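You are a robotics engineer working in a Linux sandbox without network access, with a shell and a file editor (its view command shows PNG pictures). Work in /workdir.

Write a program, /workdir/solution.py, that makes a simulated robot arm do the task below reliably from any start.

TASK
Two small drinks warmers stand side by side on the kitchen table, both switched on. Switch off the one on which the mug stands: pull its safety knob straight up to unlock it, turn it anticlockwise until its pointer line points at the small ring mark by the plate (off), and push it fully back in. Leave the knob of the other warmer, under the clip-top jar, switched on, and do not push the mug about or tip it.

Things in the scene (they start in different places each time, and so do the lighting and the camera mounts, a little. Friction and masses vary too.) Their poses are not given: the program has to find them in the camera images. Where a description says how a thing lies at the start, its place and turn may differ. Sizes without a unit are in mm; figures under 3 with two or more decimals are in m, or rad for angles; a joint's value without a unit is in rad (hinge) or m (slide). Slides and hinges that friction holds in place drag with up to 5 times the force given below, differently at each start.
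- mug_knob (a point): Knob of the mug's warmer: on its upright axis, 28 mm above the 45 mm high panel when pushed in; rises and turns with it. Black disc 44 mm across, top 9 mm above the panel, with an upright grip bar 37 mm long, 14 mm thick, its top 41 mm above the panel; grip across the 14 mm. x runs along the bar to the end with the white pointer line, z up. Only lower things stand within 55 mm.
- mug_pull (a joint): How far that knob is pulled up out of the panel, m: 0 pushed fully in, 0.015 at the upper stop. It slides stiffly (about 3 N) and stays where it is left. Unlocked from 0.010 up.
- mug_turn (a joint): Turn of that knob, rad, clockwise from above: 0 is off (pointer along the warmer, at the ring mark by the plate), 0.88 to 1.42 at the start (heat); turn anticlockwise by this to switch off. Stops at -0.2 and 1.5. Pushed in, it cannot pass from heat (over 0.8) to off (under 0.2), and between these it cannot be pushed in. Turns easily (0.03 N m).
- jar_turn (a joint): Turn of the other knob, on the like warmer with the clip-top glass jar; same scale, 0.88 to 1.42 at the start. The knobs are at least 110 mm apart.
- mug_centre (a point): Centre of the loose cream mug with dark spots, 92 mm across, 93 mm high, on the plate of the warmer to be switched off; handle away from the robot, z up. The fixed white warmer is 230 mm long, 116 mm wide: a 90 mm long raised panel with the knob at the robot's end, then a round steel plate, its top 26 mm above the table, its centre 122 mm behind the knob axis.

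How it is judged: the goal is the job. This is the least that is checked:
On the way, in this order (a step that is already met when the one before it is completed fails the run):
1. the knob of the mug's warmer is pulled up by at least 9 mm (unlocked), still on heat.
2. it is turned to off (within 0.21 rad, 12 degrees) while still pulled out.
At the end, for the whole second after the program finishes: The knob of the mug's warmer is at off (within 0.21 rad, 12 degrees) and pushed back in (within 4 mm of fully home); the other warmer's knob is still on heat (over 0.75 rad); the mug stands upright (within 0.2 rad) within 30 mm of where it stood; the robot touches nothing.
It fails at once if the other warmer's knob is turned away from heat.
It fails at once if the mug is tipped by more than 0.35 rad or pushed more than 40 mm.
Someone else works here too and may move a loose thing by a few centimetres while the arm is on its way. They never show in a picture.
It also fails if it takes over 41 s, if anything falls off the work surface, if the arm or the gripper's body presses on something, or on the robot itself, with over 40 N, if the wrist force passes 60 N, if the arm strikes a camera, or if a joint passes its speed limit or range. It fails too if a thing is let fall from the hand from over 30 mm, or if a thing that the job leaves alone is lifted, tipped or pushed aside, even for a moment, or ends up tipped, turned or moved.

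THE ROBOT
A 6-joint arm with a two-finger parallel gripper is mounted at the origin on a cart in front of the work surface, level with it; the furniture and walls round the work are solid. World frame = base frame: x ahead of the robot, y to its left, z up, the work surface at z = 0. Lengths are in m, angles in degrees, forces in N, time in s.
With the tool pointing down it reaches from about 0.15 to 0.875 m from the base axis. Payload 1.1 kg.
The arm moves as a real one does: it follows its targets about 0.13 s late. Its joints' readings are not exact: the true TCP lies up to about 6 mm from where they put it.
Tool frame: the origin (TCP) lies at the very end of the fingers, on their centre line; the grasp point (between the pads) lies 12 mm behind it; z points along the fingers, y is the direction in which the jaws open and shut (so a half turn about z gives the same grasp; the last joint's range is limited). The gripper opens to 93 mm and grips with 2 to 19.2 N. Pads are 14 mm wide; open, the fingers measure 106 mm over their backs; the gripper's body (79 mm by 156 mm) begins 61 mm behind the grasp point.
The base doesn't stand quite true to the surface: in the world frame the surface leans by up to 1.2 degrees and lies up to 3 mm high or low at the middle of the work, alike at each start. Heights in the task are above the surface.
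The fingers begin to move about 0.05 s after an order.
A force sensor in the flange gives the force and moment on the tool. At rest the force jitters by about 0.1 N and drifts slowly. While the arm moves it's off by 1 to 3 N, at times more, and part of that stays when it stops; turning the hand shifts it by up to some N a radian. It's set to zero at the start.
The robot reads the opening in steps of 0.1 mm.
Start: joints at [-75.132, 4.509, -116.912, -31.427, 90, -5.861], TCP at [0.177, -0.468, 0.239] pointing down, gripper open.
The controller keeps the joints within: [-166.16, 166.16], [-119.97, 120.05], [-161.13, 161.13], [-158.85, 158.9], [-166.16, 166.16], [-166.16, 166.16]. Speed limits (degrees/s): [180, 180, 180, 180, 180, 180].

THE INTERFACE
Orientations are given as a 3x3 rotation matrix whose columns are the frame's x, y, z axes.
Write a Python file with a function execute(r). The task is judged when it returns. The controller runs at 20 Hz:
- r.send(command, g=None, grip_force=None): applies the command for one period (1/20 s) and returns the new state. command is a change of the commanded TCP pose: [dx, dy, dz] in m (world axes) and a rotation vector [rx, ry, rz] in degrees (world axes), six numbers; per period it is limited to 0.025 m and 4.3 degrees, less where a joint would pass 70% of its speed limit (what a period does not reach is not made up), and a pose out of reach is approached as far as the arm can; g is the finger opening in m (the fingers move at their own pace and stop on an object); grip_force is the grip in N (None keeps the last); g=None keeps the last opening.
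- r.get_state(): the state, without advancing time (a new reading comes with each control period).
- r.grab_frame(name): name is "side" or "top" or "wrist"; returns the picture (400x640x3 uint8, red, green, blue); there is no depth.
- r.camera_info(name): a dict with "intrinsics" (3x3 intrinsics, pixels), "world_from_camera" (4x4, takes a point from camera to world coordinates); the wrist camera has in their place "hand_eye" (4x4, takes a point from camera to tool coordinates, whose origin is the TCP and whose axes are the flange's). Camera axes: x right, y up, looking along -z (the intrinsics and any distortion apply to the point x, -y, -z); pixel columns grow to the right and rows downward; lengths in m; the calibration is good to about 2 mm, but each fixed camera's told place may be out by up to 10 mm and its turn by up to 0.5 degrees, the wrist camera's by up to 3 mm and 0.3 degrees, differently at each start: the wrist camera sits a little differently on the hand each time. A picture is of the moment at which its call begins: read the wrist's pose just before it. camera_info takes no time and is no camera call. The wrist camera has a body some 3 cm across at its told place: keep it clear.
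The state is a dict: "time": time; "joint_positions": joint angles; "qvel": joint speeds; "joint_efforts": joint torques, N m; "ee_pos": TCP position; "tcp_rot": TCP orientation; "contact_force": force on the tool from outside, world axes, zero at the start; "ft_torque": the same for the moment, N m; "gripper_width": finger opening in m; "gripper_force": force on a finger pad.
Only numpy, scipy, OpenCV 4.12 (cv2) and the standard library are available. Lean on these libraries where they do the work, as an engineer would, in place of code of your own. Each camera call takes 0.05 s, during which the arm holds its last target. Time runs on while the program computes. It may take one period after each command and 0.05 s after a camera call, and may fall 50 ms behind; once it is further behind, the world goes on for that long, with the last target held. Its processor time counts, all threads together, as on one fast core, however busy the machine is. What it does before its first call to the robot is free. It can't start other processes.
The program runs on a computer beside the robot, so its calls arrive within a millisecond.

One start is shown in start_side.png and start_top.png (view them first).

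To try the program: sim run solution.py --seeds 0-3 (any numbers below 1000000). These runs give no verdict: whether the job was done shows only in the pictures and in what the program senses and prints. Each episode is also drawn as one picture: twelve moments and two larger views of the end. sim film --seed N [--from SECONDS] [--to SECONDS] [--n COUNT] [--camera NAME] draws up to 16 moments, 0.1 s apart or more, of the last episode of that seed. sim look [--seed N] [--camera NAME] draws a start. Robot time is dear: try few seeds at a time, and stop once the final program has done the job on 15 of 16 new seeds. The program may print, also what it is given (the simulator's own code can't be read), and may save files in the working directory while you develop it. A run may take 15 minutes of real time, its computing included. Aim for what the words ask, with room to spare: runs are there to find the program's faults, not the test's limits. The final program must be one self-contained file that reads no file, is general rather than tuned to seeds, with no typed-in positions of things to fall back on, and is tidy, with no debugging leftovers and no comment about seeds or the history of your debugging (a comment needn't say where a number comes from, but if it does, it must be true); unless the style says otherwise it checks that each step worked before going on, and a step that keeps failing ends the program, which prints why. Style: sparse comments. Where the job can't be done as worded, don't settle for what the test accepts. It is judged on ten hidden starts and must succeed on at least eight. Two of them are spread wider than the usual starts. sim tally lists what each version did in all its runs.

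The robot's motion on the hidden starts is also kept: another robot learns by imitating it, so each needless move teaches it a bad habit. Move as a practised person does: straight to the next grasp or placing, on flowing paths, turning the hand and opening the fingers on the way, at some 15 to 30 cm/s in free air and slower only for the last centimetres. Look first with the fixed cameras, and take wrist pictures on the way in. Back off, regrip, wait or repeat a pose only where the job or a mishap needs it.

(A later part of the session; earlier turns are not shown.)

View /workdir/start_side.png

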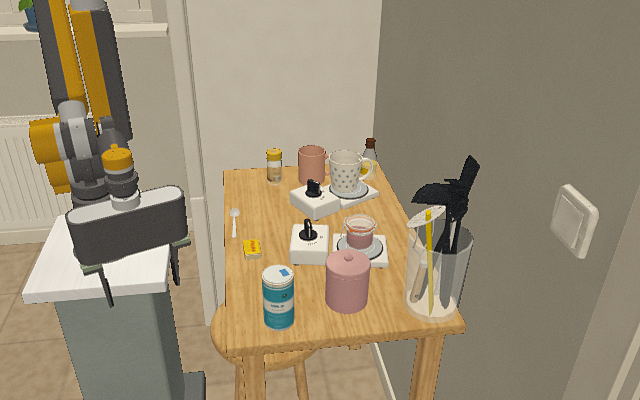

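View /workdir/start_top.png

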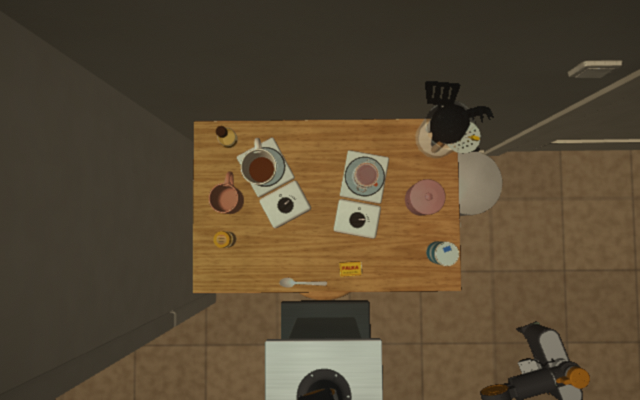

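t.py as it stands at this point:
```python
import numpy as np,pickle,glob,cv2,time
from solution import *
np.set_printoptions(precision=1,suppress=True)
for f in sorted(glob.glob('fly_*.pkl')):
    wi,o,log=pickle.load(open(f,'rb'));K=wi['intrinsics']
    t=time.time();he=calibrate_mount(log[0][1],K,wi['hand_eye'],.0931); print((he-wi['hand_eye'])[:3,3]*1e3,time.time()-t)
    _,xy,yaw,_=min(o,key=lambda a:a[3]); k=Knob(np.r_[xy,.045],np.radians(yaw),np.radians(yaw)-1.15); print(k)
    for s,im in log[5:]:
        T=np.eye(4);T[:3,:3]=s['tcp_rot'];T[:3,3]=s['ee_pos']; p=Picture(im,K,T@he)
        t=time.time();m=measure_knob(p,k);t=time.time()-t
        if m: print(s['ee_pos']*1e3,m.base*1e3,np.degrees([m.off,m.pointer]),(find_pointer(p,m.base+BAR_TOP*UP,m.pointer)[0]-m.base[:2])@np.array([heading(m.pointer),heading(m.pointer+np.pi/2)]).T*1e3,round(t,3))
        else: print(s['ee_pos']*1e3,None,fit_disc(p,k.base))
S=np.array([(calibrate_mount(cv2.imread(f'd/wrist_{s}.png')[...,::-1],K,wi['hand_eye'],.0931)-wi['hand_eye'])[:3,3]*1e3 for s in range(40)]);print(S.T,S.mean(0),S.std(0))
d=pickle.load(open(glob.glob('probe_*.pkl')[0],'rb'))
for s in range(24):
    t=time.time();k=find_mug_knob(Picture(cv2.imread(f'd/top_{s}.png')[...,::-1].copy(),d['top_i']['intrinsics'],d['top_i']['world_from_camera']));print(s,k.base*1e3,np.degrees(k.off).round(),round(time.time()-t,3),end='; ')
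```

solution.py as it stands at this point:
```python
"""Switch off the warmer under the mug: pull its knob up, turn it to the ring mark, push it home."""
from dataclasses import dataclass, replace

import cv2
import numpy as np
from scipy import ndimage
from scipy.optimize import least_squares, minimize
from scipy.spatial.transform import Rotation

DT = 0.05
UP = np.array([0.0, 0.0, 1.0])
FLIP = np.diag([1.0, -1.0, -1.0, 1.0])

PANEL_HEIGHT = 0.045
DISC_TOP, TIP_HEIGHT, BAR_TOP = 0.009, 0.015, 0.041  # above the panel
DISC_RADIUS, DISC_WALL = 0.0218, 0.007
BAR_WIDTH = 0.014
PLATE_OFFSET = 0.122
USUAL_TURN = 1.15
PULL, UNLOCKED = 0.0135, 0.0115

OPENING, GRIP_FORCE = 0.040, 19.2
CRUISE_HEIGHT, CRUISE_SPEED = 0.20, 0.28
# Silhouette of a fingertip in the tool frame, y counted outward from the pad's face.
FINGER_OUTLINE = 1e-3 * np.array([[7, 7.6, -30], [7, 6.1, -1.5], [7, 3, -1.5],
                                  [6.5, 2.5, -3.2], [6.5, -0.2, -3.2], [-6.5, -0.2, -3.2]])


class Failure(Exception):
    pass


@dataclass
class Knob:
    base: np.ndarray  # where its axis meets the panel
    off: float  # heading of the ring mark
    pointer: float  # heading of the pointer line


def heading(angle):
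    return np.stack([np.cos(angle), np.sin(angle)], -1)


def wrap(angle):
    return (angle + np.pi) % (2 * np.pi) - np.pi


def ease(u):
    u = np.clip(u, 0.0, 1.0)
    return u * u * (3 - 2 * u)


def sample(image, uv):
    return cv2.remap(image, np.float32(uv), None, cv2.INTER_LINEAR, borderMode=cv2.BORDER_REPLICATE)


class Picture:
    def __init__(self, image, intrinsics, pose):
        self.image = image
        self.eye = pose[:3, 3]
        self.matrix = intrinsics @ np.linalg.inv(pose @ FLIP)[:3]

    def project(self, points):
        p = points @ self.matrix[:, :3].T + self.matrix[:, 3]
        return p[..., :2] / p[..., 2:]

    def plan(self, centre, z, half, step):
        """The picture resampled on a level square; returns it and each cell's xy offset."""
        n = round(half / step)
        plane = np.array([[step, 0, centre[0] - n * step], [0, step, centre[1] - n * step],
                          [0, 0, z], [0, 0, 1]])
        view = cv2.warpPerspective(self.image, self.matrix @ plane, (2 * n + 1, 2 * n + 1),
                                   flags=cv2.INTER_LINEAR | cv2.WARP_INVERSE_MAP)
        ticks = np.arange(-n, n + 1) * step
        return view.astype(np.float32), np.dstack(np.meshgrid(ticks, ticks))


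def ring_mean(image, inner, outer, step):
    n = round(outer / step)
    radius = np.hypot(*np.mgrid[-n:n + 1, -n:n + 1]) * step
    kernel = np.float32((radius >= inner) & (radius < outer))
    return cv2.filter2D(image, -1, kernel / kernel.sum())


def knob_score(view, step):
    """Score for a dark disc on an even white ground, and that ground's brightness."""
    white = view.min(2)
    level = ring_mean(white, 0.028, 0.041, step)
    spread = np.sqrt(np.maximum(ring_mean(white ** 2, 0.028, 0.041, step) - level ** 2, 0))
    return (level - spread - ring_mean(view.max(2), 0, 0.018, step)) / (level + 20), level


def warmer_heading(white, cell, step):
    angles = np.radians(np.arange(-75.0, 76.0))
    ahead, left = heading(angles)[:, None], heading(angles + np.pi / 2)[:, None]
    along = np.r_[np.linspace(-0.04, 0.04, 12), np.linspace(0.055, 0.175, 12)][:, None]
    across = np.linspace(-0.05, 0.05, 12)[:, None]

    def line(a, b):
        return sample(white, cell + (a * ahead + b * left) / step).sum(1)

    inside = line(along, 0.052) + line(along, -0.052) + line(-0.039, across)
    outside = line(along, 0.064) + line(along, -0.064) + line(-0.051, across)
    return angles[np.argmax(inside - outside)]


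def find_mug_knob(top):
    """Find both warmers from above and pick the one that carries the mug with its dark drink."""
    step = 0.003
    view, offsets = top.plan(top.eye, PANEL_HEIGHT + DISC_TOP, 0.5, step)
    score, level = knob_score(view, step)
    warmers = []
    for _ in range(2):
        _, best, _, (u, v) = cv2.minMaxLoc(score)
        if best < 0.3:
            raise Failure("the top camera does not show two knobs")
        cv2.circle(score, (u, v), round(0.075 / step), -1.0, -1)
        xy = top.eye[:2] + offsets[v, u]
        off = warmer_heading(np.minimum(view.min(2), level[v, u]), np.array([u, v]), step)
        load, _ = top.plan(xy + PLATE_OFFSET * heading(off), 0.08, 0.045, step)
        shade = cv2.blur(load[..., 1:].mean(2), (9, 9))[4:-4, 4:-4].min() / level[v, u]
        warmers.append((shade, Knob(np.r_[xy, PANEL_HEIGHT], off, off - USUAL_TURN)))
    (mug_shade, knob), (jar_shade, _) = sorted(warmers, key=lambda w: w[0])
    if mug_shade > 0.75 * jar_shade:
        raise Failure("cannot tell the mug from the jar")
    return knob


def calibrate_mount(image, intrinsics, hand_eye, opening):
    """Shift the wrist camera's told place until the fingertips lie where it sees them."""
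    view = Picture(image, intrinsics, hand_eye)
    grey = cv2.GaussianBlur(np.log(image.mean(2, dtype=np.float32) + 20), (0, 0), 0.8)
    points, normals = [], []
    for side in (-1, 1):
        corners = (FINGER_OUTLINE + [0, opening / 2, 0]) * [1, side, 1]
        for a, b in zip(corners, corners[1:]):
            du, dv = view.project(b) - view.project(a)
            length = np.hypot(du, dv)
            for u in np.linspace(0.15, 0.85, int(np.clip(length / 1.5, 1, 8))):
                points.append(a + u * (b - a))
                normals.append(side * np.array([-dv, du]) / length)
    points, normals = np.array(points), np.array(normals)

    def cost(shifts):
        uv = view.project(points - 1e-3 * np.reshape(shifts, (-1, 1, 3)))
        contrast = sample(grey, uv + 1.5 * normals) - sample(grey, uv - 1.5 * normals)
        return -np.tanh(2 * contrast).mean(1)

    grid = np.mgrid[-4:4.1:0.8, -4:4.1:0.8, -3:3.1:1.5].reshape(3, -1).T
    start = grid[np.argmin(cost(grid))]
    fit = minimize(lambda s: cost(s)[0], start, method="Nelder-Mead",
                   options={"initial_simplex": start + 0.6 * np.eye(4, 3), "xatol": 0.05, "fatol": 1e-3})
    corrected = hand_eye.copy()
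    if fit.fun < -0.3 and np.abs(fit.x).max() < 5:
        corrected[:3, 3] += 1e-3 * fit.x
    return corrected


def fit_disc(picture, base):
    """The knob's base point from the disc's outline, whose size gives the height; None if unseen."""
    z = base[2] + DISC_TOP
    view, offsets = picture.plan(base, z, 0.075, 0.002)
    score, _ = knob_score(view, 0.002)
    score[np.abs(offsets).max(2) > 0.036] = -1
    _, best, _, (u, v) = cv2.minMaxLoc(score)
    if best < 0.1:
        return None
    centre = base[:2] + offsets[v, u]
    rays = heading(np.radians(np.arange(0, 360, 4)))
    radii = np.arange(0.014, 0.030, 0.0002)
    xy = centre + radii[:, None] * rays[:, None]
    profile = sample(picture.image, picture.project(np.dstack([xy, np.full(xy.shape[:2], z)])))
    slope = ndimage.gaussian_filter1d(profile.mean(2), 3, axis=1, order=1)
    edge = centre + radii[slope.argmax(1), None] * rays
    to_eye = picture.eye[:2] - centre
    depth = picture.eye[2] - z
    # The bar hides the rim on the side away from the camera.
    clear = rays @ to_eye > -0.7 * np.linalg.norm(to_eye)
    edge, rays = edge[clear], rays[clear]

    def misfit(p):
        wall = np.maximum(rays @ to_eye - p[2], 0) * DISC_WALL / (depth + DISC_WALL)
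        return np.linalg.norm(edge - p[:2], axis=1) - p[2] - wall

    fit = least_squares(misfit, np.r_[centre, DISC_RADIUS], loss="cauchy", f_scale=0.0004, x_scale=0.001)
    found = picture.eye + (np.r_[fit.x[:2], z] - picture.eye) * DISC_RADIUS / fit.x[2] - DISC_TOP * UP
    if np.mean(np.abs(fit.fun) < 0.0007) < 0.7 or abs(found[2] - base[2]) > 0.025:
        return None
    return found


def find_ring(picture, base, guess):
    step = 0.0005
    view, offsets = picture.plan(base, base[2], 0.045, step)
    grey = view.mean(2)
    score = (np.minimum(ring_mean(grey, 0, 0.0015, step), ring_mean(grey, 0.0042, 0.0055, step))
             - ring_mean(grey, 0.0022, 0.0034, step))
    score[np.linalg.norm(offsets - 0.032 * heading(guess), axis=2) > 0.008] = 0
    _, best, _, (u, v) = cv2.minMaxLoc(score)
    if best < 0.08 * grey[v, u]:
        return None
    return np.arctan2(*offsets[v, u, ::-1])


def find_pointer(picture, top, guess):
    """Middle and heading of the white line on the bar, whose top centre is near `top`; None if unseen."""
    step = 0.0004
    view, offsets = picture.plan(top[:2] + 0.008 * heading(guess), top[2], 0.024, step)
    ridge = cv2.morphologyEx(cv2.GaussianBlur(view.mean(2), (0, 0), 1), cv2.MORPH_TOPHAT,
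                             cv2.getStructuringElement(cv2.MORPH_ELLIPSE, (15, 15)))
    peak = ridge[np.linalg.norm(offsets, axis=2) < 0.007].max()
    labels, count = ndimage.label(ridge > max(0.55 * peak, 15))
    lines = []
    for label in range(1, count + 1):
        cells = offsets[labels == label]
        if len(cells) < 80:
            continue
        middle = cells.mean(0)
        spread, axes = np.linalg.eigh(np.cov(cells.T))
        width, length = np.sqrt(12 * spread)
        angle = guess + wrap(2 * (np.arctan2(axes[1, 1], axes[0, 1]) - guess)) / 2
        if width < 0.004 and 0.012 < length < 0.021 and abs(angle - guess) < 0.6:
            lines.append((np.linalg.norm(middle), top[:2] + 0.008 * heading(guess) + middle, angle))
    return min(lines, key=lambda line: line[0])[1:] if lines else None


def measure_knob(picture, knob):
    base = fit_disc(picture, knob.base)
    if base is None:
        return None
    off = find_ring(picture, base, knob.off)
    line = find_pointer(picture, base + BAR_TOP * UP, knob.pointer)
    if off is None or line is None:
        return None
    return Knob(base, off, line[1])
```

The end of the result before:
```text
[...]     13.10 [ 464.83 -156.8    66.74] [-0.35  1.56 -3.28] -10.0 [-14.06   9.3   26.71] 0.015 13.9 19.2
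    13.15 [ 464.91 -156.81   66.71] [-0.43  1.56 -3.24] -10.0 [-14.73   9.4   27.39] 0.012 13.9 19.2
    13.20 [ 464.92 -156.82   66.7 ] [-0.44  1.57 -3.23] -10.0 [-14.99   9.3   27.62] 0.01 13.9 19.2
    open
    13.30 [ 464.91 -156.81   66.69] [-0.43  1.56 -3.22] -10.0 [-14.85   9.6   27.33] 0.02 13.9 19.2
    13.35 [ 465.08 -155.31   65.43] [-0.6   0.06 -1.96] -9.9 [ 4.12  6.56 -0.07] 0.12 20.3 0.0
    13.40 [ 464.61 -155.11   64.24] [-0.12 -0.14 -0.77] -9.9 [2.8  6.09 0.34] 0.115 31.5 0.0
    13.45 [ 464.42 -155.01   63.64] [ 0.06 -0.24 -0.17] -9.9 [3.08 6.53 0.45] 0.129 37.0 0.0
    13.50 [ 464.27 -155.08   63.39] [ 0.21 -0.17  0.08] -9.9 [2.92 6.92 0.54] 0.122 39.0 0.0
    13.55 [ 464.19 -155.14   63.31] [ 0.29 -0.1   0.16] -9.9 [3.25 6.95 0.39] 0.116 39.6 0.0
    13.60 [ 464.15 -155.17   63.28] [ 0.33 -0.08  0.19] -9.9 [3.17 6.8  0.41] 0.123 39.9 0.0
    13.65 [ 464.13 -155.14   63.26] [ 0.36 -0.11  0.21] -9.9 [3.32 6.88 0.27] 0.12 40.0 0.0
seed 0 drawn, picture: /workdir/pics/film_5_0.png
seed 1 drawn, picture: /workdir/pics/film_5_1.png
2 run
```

```bash
cd /workdir; sed -i 's/DISC_RADIUS, DISC_WALL = 0.0218/DISC_RADIUS, DISC_WALL = 0.0212/' solution.py; cat > t3.py <<'E'
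import numpy as np,pickle,glob,cv2
from solution import *
np.set_printoptions(precision=2,suppress=True)
K,he,base,off,ptr,zt,log=pickle.load(open(glob.glob('man_*.pkl')[0],'rb'))
k=Knob(base,off,ptr)
def P(i):
    s,im=log[i];T=np.eye(4);T[:3,:3]=s['tcp_rot'];T[:3,3]=s['ee_pos']; return Picture(im,K,T@he),s,T
for i in (0,1,2,7):
    p,s,T=P(i); m=measure_knob(p,replace(k,pointer=off if i==7 else ptr)); print(m.base*1e3,np.degrees([m.off,m.pointer]))
for i in (3,4,5,6):
    p,s,T=P(i); y=np.arctan2(T[1,0],T[0,0]); top=s['ee_pos']+.026*UP
    l=find_pointer(p,top,y); print(l and ((np.r_[l[0],top[2]]-T[:3,3])@T[:3,:3]*1e3,np.degrees([l[1],y])))
cv2.imwrite('z.png',np.vstack([np.hstack([log[i][1][...,::-1] for i in ii]) for ii in((3,4),(6,7))]))
d=pickle.load(open(glob.glob('probe_*.pkl')[0],'rb'))
cv2.imwrite('z2.png',np.vstack([cv2.resize(d[n][100:350,180:520,::-1],None,fx=3,fy=3) for n in('side','top')]))
E
python3 t3.py
```

View /workdir/z.png

View /workdir/z2.png

```text
Traceback (most recent call last):
  File "/workdir/t3.py", line 9, in <module>
    p,s,T=P(i); m=measure_knob(p,replace(k,pointer=off if i==7 else ptr)); print(m.base*1e3,np.degrees([m.off,m.pointer]))
                                                                                 ^^^^^^
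AttributeError: 'NoneType' object has no attribute 'base'
```

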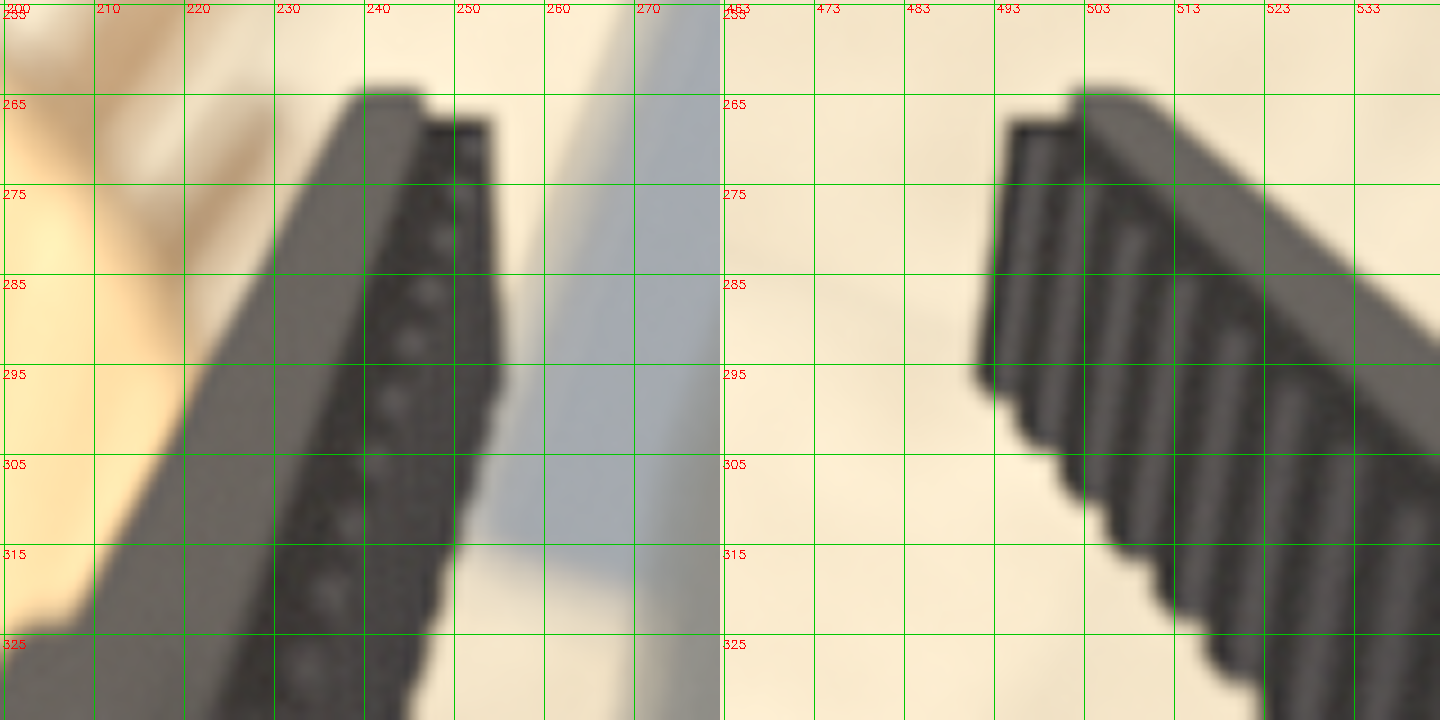

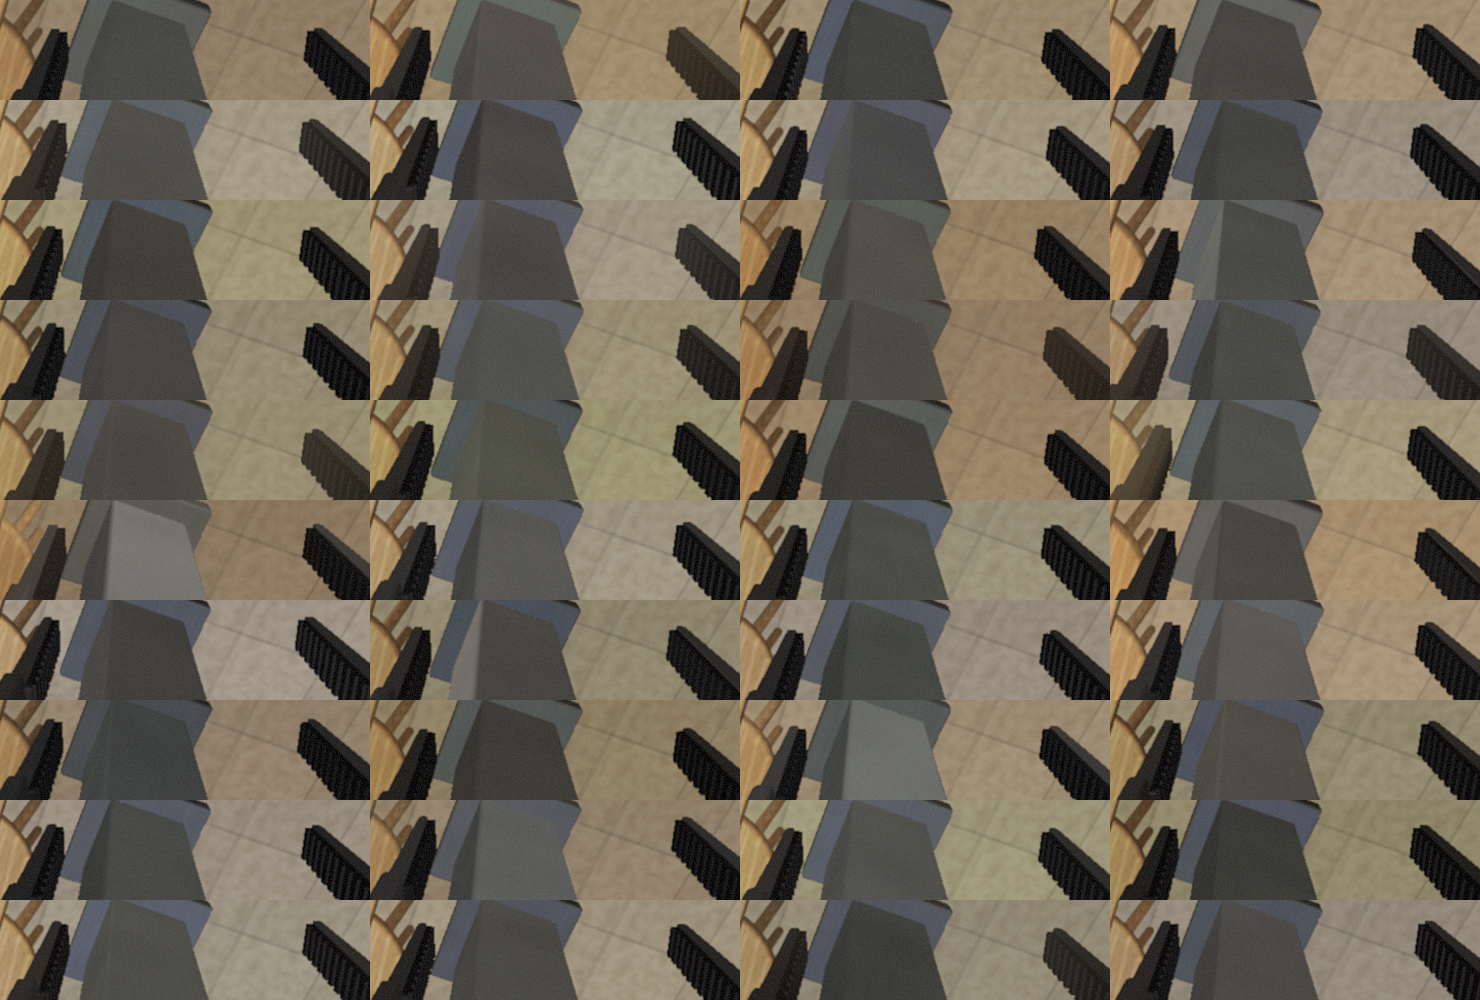

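```bash
cd /workdir; sed -i 's/print(m.base\*1e3,np.degrees(\[m.off,m.pointer\]))/print(m and (m.base*1e3,np.degrees([m.off,m.pointer])))/' t3.py; sed -i 's/((3,4),(6,7))/((0,3),(4,5),(6,7))/' t3.py; python3 t3.py
```

View /workdir/z.png

View /workdir/z2.png

```text
None
(array([ 466.35, -156.66,   52.53]), array([ -6.55, -72.9 ]))
(array([ 465.51, -156.69,   51.47]), array([ -6.44, -73.27]))
(array([ 465.87, -157.05,   52.56]), array([ -7.47, -10.34]))
(array([  9.66,   0.09, -25.99]), array([-73.32, -73.25]))
(array([ 10.02,  -0.33, -26.03]), array([-73.07, -73.26]))
(array([ 10.56,   0.15, -26.06]), array([-10.98, -10.26]))
(array([  8.9 ,   0.19, -25.94]), array([-10.3 ,  -9.99]))
```

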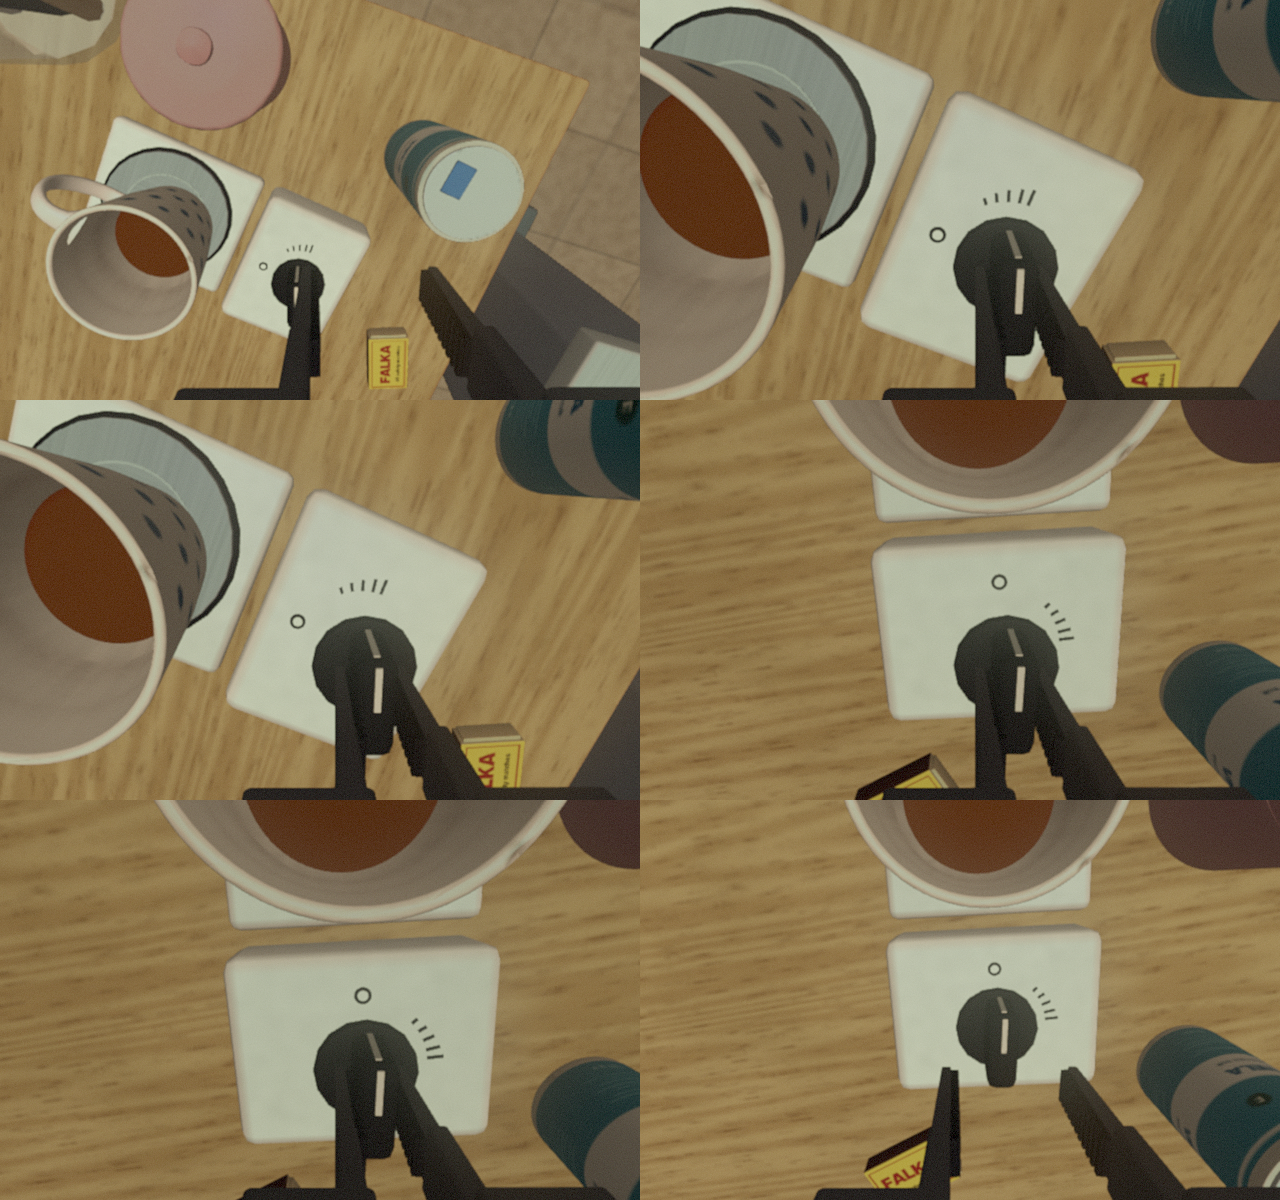

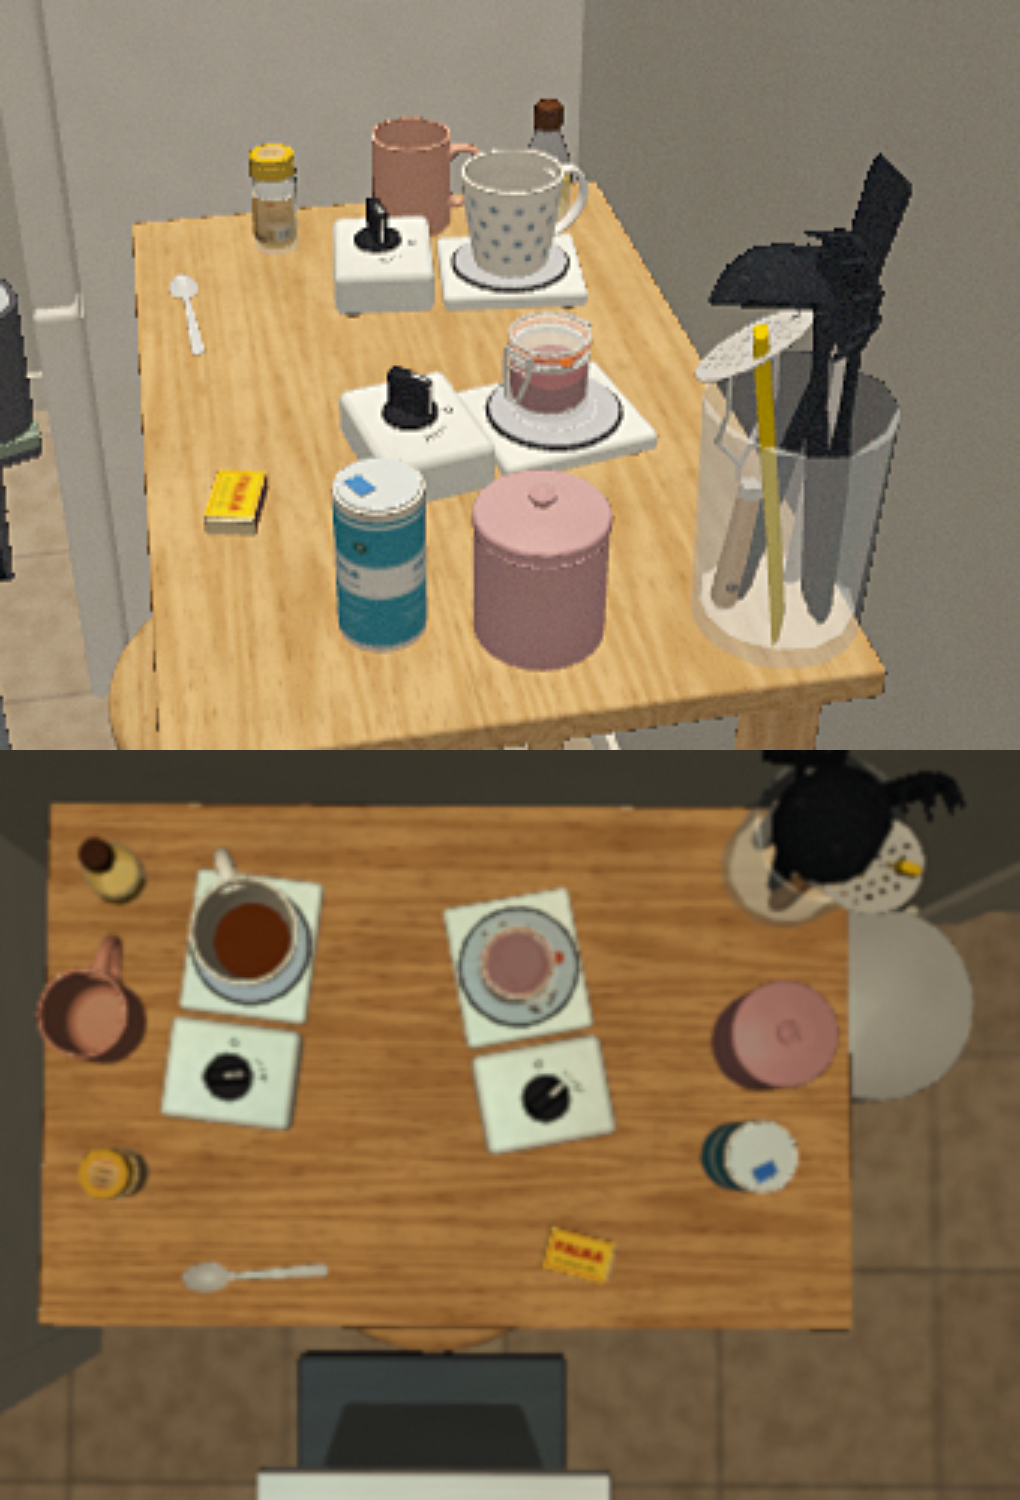

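```bash
cd /workdir; python3 - <<'E'
s=open('solution.py').read()
a=s.index('def fit_disc'); b=s.index('    rays = heading(np.radians(np.arange(0, 360, 4)))')
s=s[:a]+'''def search_disc(picture, base):
    view, offsets = picture.plan(base, base[2] + DISC_TOP, 0.075, 0.002)
    score, _ = knob_score(view, 0.002)
    score[np.abs(offsets).max(2) > 0.036] = -np.inf
    return base + np.r_[offsets.reshape(-1, 2)[score.argmax()], 0]


def fit_disc(picture, base, arc):
    """Refine the base point from the rim within `arc` of the camera's side; its size gives the height."""
    centre, z = base[:2], base[2] + DISC_TOP
    to_eye = picture.eye[:2] - centre
    depth = picture.eye[2] - z
    rays = heading(np.arctan2(to_eye[1], to_eye[0]) + np.linspace(-arc, arc, 70))
'''+s[b:].split('\n',1)[1]
a=s.index("    to_eye = picture.eye[:2] - centre\n    depth = picture.eye[2] - z\n    # The bar"); b=s.index('\n    def misfit')
s=s[:a]+s[b:]
s=s.replace("base = fit_disc(picture, knob.base)","base = fit_disc(picture, search_disc(picture, knob.base), 2.3)")
open('solution.py','w').write(s)
E
cat >> t3.py <<'E'
for arc in (1.4,1.6,1.8,2.0):
  for i in (2,3,4,5,6,7):
    p,s,T=P(i); b=fit_disc(p,np.array([.4655,-.1567,.0515+(.012 if i in(4,5) else 0)]),arc); print(arc,i,None if b is None else b*1e3,s['ee_pos']*1e3)
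from scipy.optimize import least_squares
S=Picture(None,d['side_i']['intrinsics'],d['side_i']['world_from_camera']);Tp=Picture(None,d['top_i']['intrinsics'],d['top_i']['world_from_camera'])
for n,a,b in(('can',(380,487),(762,1156)),('pink',(543,495),(789,1032)),('spice',(272,152),(104,1173)),('bottle',(549,104),(96,853)),('pmug',(411,133),(83,1015)),('mug',(512,172),(243,925)),('ladle',(715,298),(790,880))):
    a=np.array(a)/3+[180,100];b=(np.array(b)-[0,750])/3+[180,100]
    print(n,least_squares(lambda x:np.r_[S.project(x)-a,Tp.project(x)-b],[.5,0,.1]).x*1e3)
E
python3 t3.py
```

```text
None
(array([ 466.34, -156.66,   52.46]), array([ -6.44, -72.94]))
(array([ 465.53, -156.69,   51.49]), array([ -6.44, -73.35]))
(array([ 465.83, -157.05,   52.48]), array([ -7.47, -10.34]))
(array([  9.66,   0.09, -25.99]), array([-73.32, -73.25]))
(array([ 10.02,  -0.33, -26.03]), array([-73.07, -73.26]))
(array([ 10.56,   0.15, -26.06]), array([-10.98, -10.26]))
(array([  8.9 ,   0.19, -25.94]), array([-10.3 ,  -9.99]))
1.4 2 [ 466.17 -157.53   56.6 ] [ 458.11 -143.6   106.03]
1.4 3 [ 465.88 -157.91   55.95] [ 464.86 -155.42   67.12]
1.4 4 [ 466.41 -158.33   72.83] [ 464.4  -154.99   82.56]
1.4 5 [ 467.27 -156.7    72.51] [ 463.4  -156.18   82.62]
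1.4 6 [ 466.46 -157.03   55.69] [ 464.92 -156.82   66.7 ]
1.4 7 [ 466.66 -156.95   56.61] [ 464.58 -155.32  116.51]
1.6 2 [ 465.96 -157.27   54.95] [ 458.11 -143.6   106.03]
1.6 3 [ 465.56 -157.47   54.42] [ 464.86 -155.42   67.12]
1.6 4 [ 466.07 -157.87   71.23] [ 464.4  -154.99   82.56]
1.6 5 [ 466.65 -156.8    70.78] [ 463.4  -156.18   82.62]
1.6 6 [ 465.95 -157.12   54.28] [ 464.92 -156.82   66.7 ]
1.6 7 [ 466.28 -157.     55.17] [ 464.58 -155.32  116.51]
1.8 2 [ 465.82 -157.07   53.59] [ 458.11 -143.6   106.03]
1.8 3 [ 465.32 -157.07   52.99] [ 464.86 -155.42   67.12]
1.8 4 [ 465.69 -157.31   69.27] [ 464.4  -154.99   82.56]
1.8 5 [ 466.05 -156.88   69.01] [ 463.4  -156.18   82.62]
1.8 6 [ 465.53 -157.18   53.05] [ 464.92 -156.82   66.7 ]
1.8 7 [ 465.89 -157.08   53.54] [ 464.58 -155.32  116.51]
2.0 2 [ 465.75 -156.99   52.99] [ 458.11 -143.6   106.03]
2.0 3 [ 465.13 -156.79   52.04] [ 464.86 -155.42   67.12]
2.0 4 [ 465.46 -156.95   67.98] [ 464.4  -154.99   82.56]
2.0 5 [ 465.73 -156.93   68.04] [ 463.4  -156.18   82.62]
2.0 6 [ 465.24 -157.23   52.04] [ 464.92 -156.82   66.7 ]
2.0 7 [ 465.65 -157.09   52.6 ] [ 464.58 -155.32  116.51]
can [ 438.68 -271.45  119.44]
pink [ 542.34 -296.01  115.37]
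spice [423.   284.34  96.29]
bottle [692.85 290.47 115.14]
pmug [558.51 304.53  92.04]
mug [630.42 166.79 110.72]
ladle [ 656.31 -269.4   233.88]
```

```bash
cd /workdir; python3 - <<'E'
s=open('solution.py').read()
s=s.replace("TIP_HEIGHT, BAR_TOP = 0.009, 0.015, 0.041","TIP_HEIGHT, BAR_TOP = 0.009, 0.016, 0.041")
s=s.replace("PULL, UNLOCKED = 0.0135, 0.0115\n","PULL, UNLOCKED = 0.0145, 0.012\nPRESS, HOME = -0.0015, 0.0015\n")
s=s.replace("CRUISE_HEIGHT, CRUISE_SPEED = 0.20, 0.28\n","CRUISE_HEIGHT, CRUISE_SPEED, TURN_SPEED = 0.21, 0.28, 0.85\nMAX_FORCE, MAX_TORQUE = 38.0, 0.8\nTRIES = 4\n")
s+='''

class Arm:
    """Keeps the commanded pose of the hand, which always points down."""

    def __init__(self, robot):
        self.robot = robot
        self.state = robot.get_state()
        self.position = np.array(self.state["ee_pos"])
        self.yaw = np.arctan2(self.state["tcp_rot"][1, 0], self.state["tcp_rot"][0, 0])
        self.opening = OPENING
        info = robot.camera_info("wrist")
        self.intrinsics = info["intrinsics"]
        self.hand_eye = calibrate_mount(robot.grab_frame("wrist"), self.intrinsics,
                                        info["hand_eye"], self.state["gripper_width"])

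    def step(self, position, yaw, guarded=True):
        move = position - self.position
        move *= 0.02 / max(np.linalg.norm(move), 0.02)
        turn = np.clip(yaw - self.yaw, -0.07, 0.07)
        self.state = self.robot.send(np.r_[move, 0, 0, np.degrees(turn)], g=self.opening, grip_force=GRIP_FORCE)
        self.position, self.yaw = self.position + move, self.yaw + turn
        if guarded and (np.linalg.norm(self.state["contact_force"]) > MAX_FORCE
                        or abs(self.state["ft_torque"][2]) > MAX_TORQUE):
            raise Failure("the hand met too much resistance")

    def hold(self, periods, guarded=True):
        for _ in range(periods):
            self.step(self.position, self.yaw, guarded)

    def glide(self, seconds, rise=0.0, turn=0.0, guarded=True):
        position, yaw = self.position, self.yaw
        for u in ease(np.linspace(0, 1, round(seconds / DT) + 1)[1:]):
            self.step(position + u * rise * UP, yaw + u * turn, guarded)

    def look(self):
        self.state = self.robot.get_state()
        pose = np.eye(4)
        pose[:3, :3], pose[:3, 3] = self.state["tcp_rot"], self.state["ee_pos"]
        return Picture(self.robot.grab_frame("wrist"), self.intrinsics, pose @ self.hand_eye)


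def approach_path(start, goal):
    """Across, round a corner and straight down: points from the goal back, and their distances along it."""
    corner = np.r_[goal[:2], CRUISE_HEIGHT]
    entry = corner + 0.08 * (start - corner) / np.linalg.norm(start - corner)
    u = np.linspace(0, 1, 20)[:, None]
    bend = (1 - u) ** 2 * (corner - 0.07 * UP) + 2 * u * (1 - u) * corner + u ** 2 * entry
    points = np.vstack([goal, bend, start])
    return points, np.r_[0, np.cumsum(np.linalg.norm(np.diff(points, axis=0), axis=1))]


def approach(arm, rough):
    """Bring the fingers round the bar in one motion, steered by wrist pictures on the way down."""
    points, distances = approach_path(arm.position, rough.base + TIP_HEIGHT * UP)
    left, speed, start_yaw = distances[-1], 0.0, arm.yaw
    knob, looks, misses = rough, [0.115, 0.065], 0
    easing, correction = np.zeros(4), np.zeros(4)
    while left > 0:
        if looks and left < looks[0]:
            seen = measure_knob(arm.look(), knob)
            if seen is not None:
                knob, looks = seen, [d for d in looks if d < left]
            elif (misses := misses + 1) > 12:
                raise Failure("the wrist camera does not show the knob")
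        speed = min(speed + 0.6 * DT, CRUISE_SPEED, 0.025 + 1.7 * left)
        left = max(left - speed * DT, 0.05 if looks else 0.0)
        easing += 0.4 * (np.r_[knob.base - rough.base, knob.pointer - rough.pointer] - easing)
        correction += 0.4 * (easing - correction)
        position = np.array([np.interp(left, distances, axis) for axis in points.T])
        progress = ease((distances[-1] - left) / (distances[-1] - 0.12))
        arm.step(position + correction[:3], start_yaw + progress * (rough.pointer - start_yaw) + correction[3])
        if left < 0.1 and arm.state["contact_force"][2] > 9:
            if left > 0.008:
                raise Failure("the hand came down on something")
            # The fingertips stand on the disc.
            arm.glide(0.2, rise=arm.state["ee_pos"][2] + 0.004 - arm.position[2])
            break
    return knob


class HeldKnob:
    """Grips the bar and works the knob, checking each move with the wrist camera."""

    def __init__(self, arm, knob):
        self.arm, self.knob, self.pulled = arm, knob, 0.0
        arm.opening = 0.0
        for _ in range(20):
            arm.hold(1)
            if arm.state["gripper_force"] > 0.8 * GRIP_FORCE:
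                break
        if abs(arm.state["gripper_width"] - BAR_WIDTH) > 0.003:
            raise Failure("the fingers did not close on the bar")
        self.home = self.disc_height(0.0)

    def disc_height(self, expected):
        for _ in range(TRIES):
            base = fit_disc(self.arm.look(), self.knob.base + expected * UP, 1.9)
            if base is not None:
                return base[2]
        raise Failure("cannot see the knob between the fingers")

    def slide(self, target, reached, complaint):
        arm = self.arm
        for _ in range(TRIES):
            rise = arm.state["ee_pos"][2] + target - self.pulled - arm.position[2]
            arm.glide(0.25 + 22 * abs(rise), rise=rise)
            arm.hold(3)
            self.pulled = self.disc_height(target) - self.home
            if reached(self.pulled):
                return
        raise Failure(f"{complaint} (it is {1000 * self.pulled:.1f} mm out)")

    def turn_off(self):
        arm, knob = self.arm, self.knob
        turn = knob.off - arm.yaw
        for _ in range(TRIES):
            arm.glide(max(0.3, abs(turn) / TURN_SPEED), turn=turn)
            arm.hold(2)
            line = find_pointer(arm.look(), knob.base + (BAR_TOP + self.pulled) * UP, arm.yaw)
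            turn = 0.0 if line is None else knob.off - line[1]
            if line is not None and abs(turn) < 0.08:
                return
        raise Failure("the pointer is not seen at the ring mark")


def let_go(arm):
    arm.opening = OPENING
    arm.hold(2, guarded=False)
    arm.glide(0.7, rise=0.08, guarded=False)


def confirm_off(arm, knob):
    for _ in range(TRIES):
        seen = measure_knob(arm.look(), replace(knob, pointer=knob.off))
        if seen is not None and abs(seen.off - seen.pointer) < 0.15 and seen.base[2] - knob.base[2] < 0.004:
            return
    raise Failure("after letting go, the knob is not seen off and pushed in")


def switch_off(r):
    info = r.camera_info("top")
    rough = find_mug_knob(Picture(r.grab_frame("top"), info["intrinsics"], info["world_from_camera"]))
    arm = Arm(r)
    try:
        knob = approach(arm, rough)
        held = HeldKnob(arm, knob)
        held.slide(PULL, lambda pulled: pulled > UNLOCKED, "the knob does not come up")
        held.turn_off()
        held.slide(PRESS, lambda pulled: pulled < HOME, "the knob does not go back in")
    finally:
        let_go(arm)
    confirm_off(arm, knob)


def execute(r):
    try:
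        switch_off(r)
        print("The mug's warmer is switched off.")
    except Failure as failure:
        print(f"Stopped: {failure}.")
'''
s=s.replace("from scipy.spatial.transform import Rotation\n","")
open('solution.py','w').write(s)
E
cat > dev.py <<'E'
import sys,time,pickle,numpy as np
sys.path.insert(0,'/workdir')
import solution as S
np.set_printoptions(precision=1,suppress=True,linewidth=200)
TOUCH=True
class P:
    def __init__(s,r): s.r=r;s.log=[];s.fr=[]
    def send(s,c,**k): st=s.r.send(c,**k); s.log.append((c,st)); return st
    def get_state(s): return s.r.get_state()
    def camera_info(s,n): return s.r.camera_info(n)
    def grab_frame(s,n): st=s.r.get_state(); im=s.r.grab_frame(n); s.fr.append((n,st,im)); return im
def execute(r):
    p=P(r); pics=[]; ks=[]
    om,od,of=S.measure_knob,S.HeldKnob.disc_height,S.find_mug_knob
    def mk(pic,k):
        m=om(pic,k); pics.append((pic.image,pic.matrix,pic.eye,k.base,k.off,k.pointer)); ks.append(m); st=p.fr[-1][1]
        print('look %.2f'%st['time'],st['ee_pos']*1e3,m and (m.base*1e3,np.degrees([m.off,m.pointer]))); return m
    def dh(s,e):
        z=od(s,e); st=s.arm.state; print(' disc %.2f %.1f hand %.1f'%(st['time'],z*1e3,st['ee_pos'][2]*1e3),st['contact_force'],st['gripper_width']); return z
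    def fm(t): k=of(t); print('top',k.base*1e3,np.degrees(k.off).round()); return k
    S.measure_knob,S.HeldKnob.disc_height,S.find_mug_knob=mk,dh,fm
    S.execute(p)
    S.measure_knob,S.HeldKnob.disc_height,S.find_mug_knob=om,od,of
    if TOUCH and ks[-1]:
        z=r.get_state()['ee_pos'][2]
        for i in range(4): st=r.send(np.zeros(6),g=0)
        d=st['ee_pos'][2]-ks[-1].base[2]-.041-.012
        for i in range(10): st=r.send([0,0,-d/10,0,0,0])
        for i in range(3): st=r.send(np.zeros(6))
        f0=st['contact_force'][2]
        for i in range(50):
            st=r.send([0,0,-.0005,0,0,0])
            if st['contact_force'][2]-f0>3: break
        print('touch panel %.1f'%(st['ee_pos'][2]*1e3-41))
        for i in range(5): r.send([0,0,.003,0,0,0])
    pickle.dump((p.log,p.fr,pics),open('d/run_%d.pkl'%int(time.time()*1000),'wb'))
E
sim run dev.py --seeds 0,2,6,20
```

```text
seed 0: ran (12.45 s)
  peaks (forces smoothed over 0.04 s; joint_speed as a share of its limit): {'wrist_N': 11.75, 'joint_speed': 0.41}
  printed:
    top [514.2 184.   45. ] -9.0
    look 3.00 [504.2 165.9 193.6] (array([509.2, 187.9,  45.4]), array([ -6.4, -84.5]))
    look 3.30 [511.9 185.9 146.3] (array([508.8, 187.3,  46. ]), array([ -6.4, -84.8]))
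     disc 4.50 47.9 hand 62.4 [-1.6 -1.6  5.4] 0.013932
     disc 5.30 60.7 hand 75.7 [ 8.   1.9 -6.6] 0.013932
     disc 7.85 48.7 hand 62.4 [-19.   -8.3   4.5] 0.013932
    look 8.70 [509.6 187.4 135.4] (array([508.4, 186.7,  46.4]), array([-6.4, -6.2]))
    The mug's warmer is switched off.
    touch panel 47.1
seed 2: ran (12.2 s)
  peaks (forces smoothed over 0.04 s; joint_speed as a share of its limit): {'wrist_N': 15.33, 'joint_speed': 0.4}
  printed:
    top [433.  210.7  45. ] -24.0
    look 2.95 [424.2 187.9 196.6] (array([424.9, 212.5,  44.1]), array([-22.5, -84.2]))
    look 3.30 [428.3 211.9 140. ] (array([424.4, 210.9,  45.8]), array([-22.5, -83.5]))
     disc 4.50 48.2 hand 62.3 [ 1.8  0.7 -0.6] 0.013932
     disc 5.30 61.3 hand 75.6 [  8.7   3.9 -11.4] 0.013932
     disc 7.50 49.3 hand 62.8 [-7.2 -1.9  9.8] 0.013932
    look 8.35 [424.8 210.7 134.4] (array([424.6, 210.1,  47.8]), array([-22.8, -23.1]))
    The mug's warmer is switched off.
    touch panel 47.7
seed 6: ran (12.55 s)
  peaks (forces smoothed over 0.04 s; joint_speed as a share of its limit): {'wrist_N': 20.2, 'joint_speed': 0.41}
  printed:
    top [510.6  41.6  45. ] -13.0
    look 2.55 [498.7  24.  194.5] (array([513.7,  49. ,  46.9]), array([-12.9, -90.8]))
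    look 2.85 [512.3  45.1 147.9] (array([513.4,  48.5,  47.9]), array([-12.9, -91.3]))
     disc 4.05 49.5 hand 64.4 [-1.4 -0.8  4. ] 0.013932
     disc 4.85 61.5 hand 77.1 [ 10.6   1.1 -11.3] 0.013932
     disc 7.40 52.3 hand 66.0 [-18.8  -1.5  10.2] 0.013932
     disc 7.90 50.3 hand 64.3 [-21.5  -1.4  13.5] 0.013932
    look 8.75 [514.3  48.1 135.6] (array([513.2,  47.8,  48.5]), array([-12.9, -13. ]))
    The mug's warmer is switched off.
    touch panel 48.7
seed 20: ran (12.1 s)
  peaks (forces smoothed over 0.04 s; joint_speed as a share of its limit): {'wrist_N': 17.91, 'joint_speed': 0.4}
  printed:
    top [443.  -64.3  45. ] 3.0
    look 2.10 [431.3 -82.4 195.2] (array([447.6, -52.2,  49.9]), array([  3.7, -66.9]))
    look 2.40 [445.4 -59.  149.5] (array([447.5, -52.6,  50.4]), array([  3.7, -66.8]))
     disc 3.60 51.4 hand 66.8 [-6.5  1.2 10. ] 0.013932
     disc 4.40 64.2 hand 80.0 [ 6.6 -0.6 -8.4] 0.013932
     disc 6.80 53.0 hand 67.7 [-15.3  -8.    8.1] 0.013932
     disc 7.30 52.0 hand 66.8 [-19.   -7.7  13.3] 0.013932
    look 8.15 [448.1 -52.7 138.1] (array([447.5, -53. ,  51.4]), array([2.8, 3.6]))
    The mug's warmer is switched off.
    touch panel 50.3
seed 0 drawn, picture: /workdir/pics/film_9_0.png
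seed 2 drawn, picture: /workdir/pics/film_9_2.png
seed 6 drawn, picture: /workdir/pics/film_9_6.png
seed 20 drawn, picture: /workdir/pics/film_9_20.png
4 run
```

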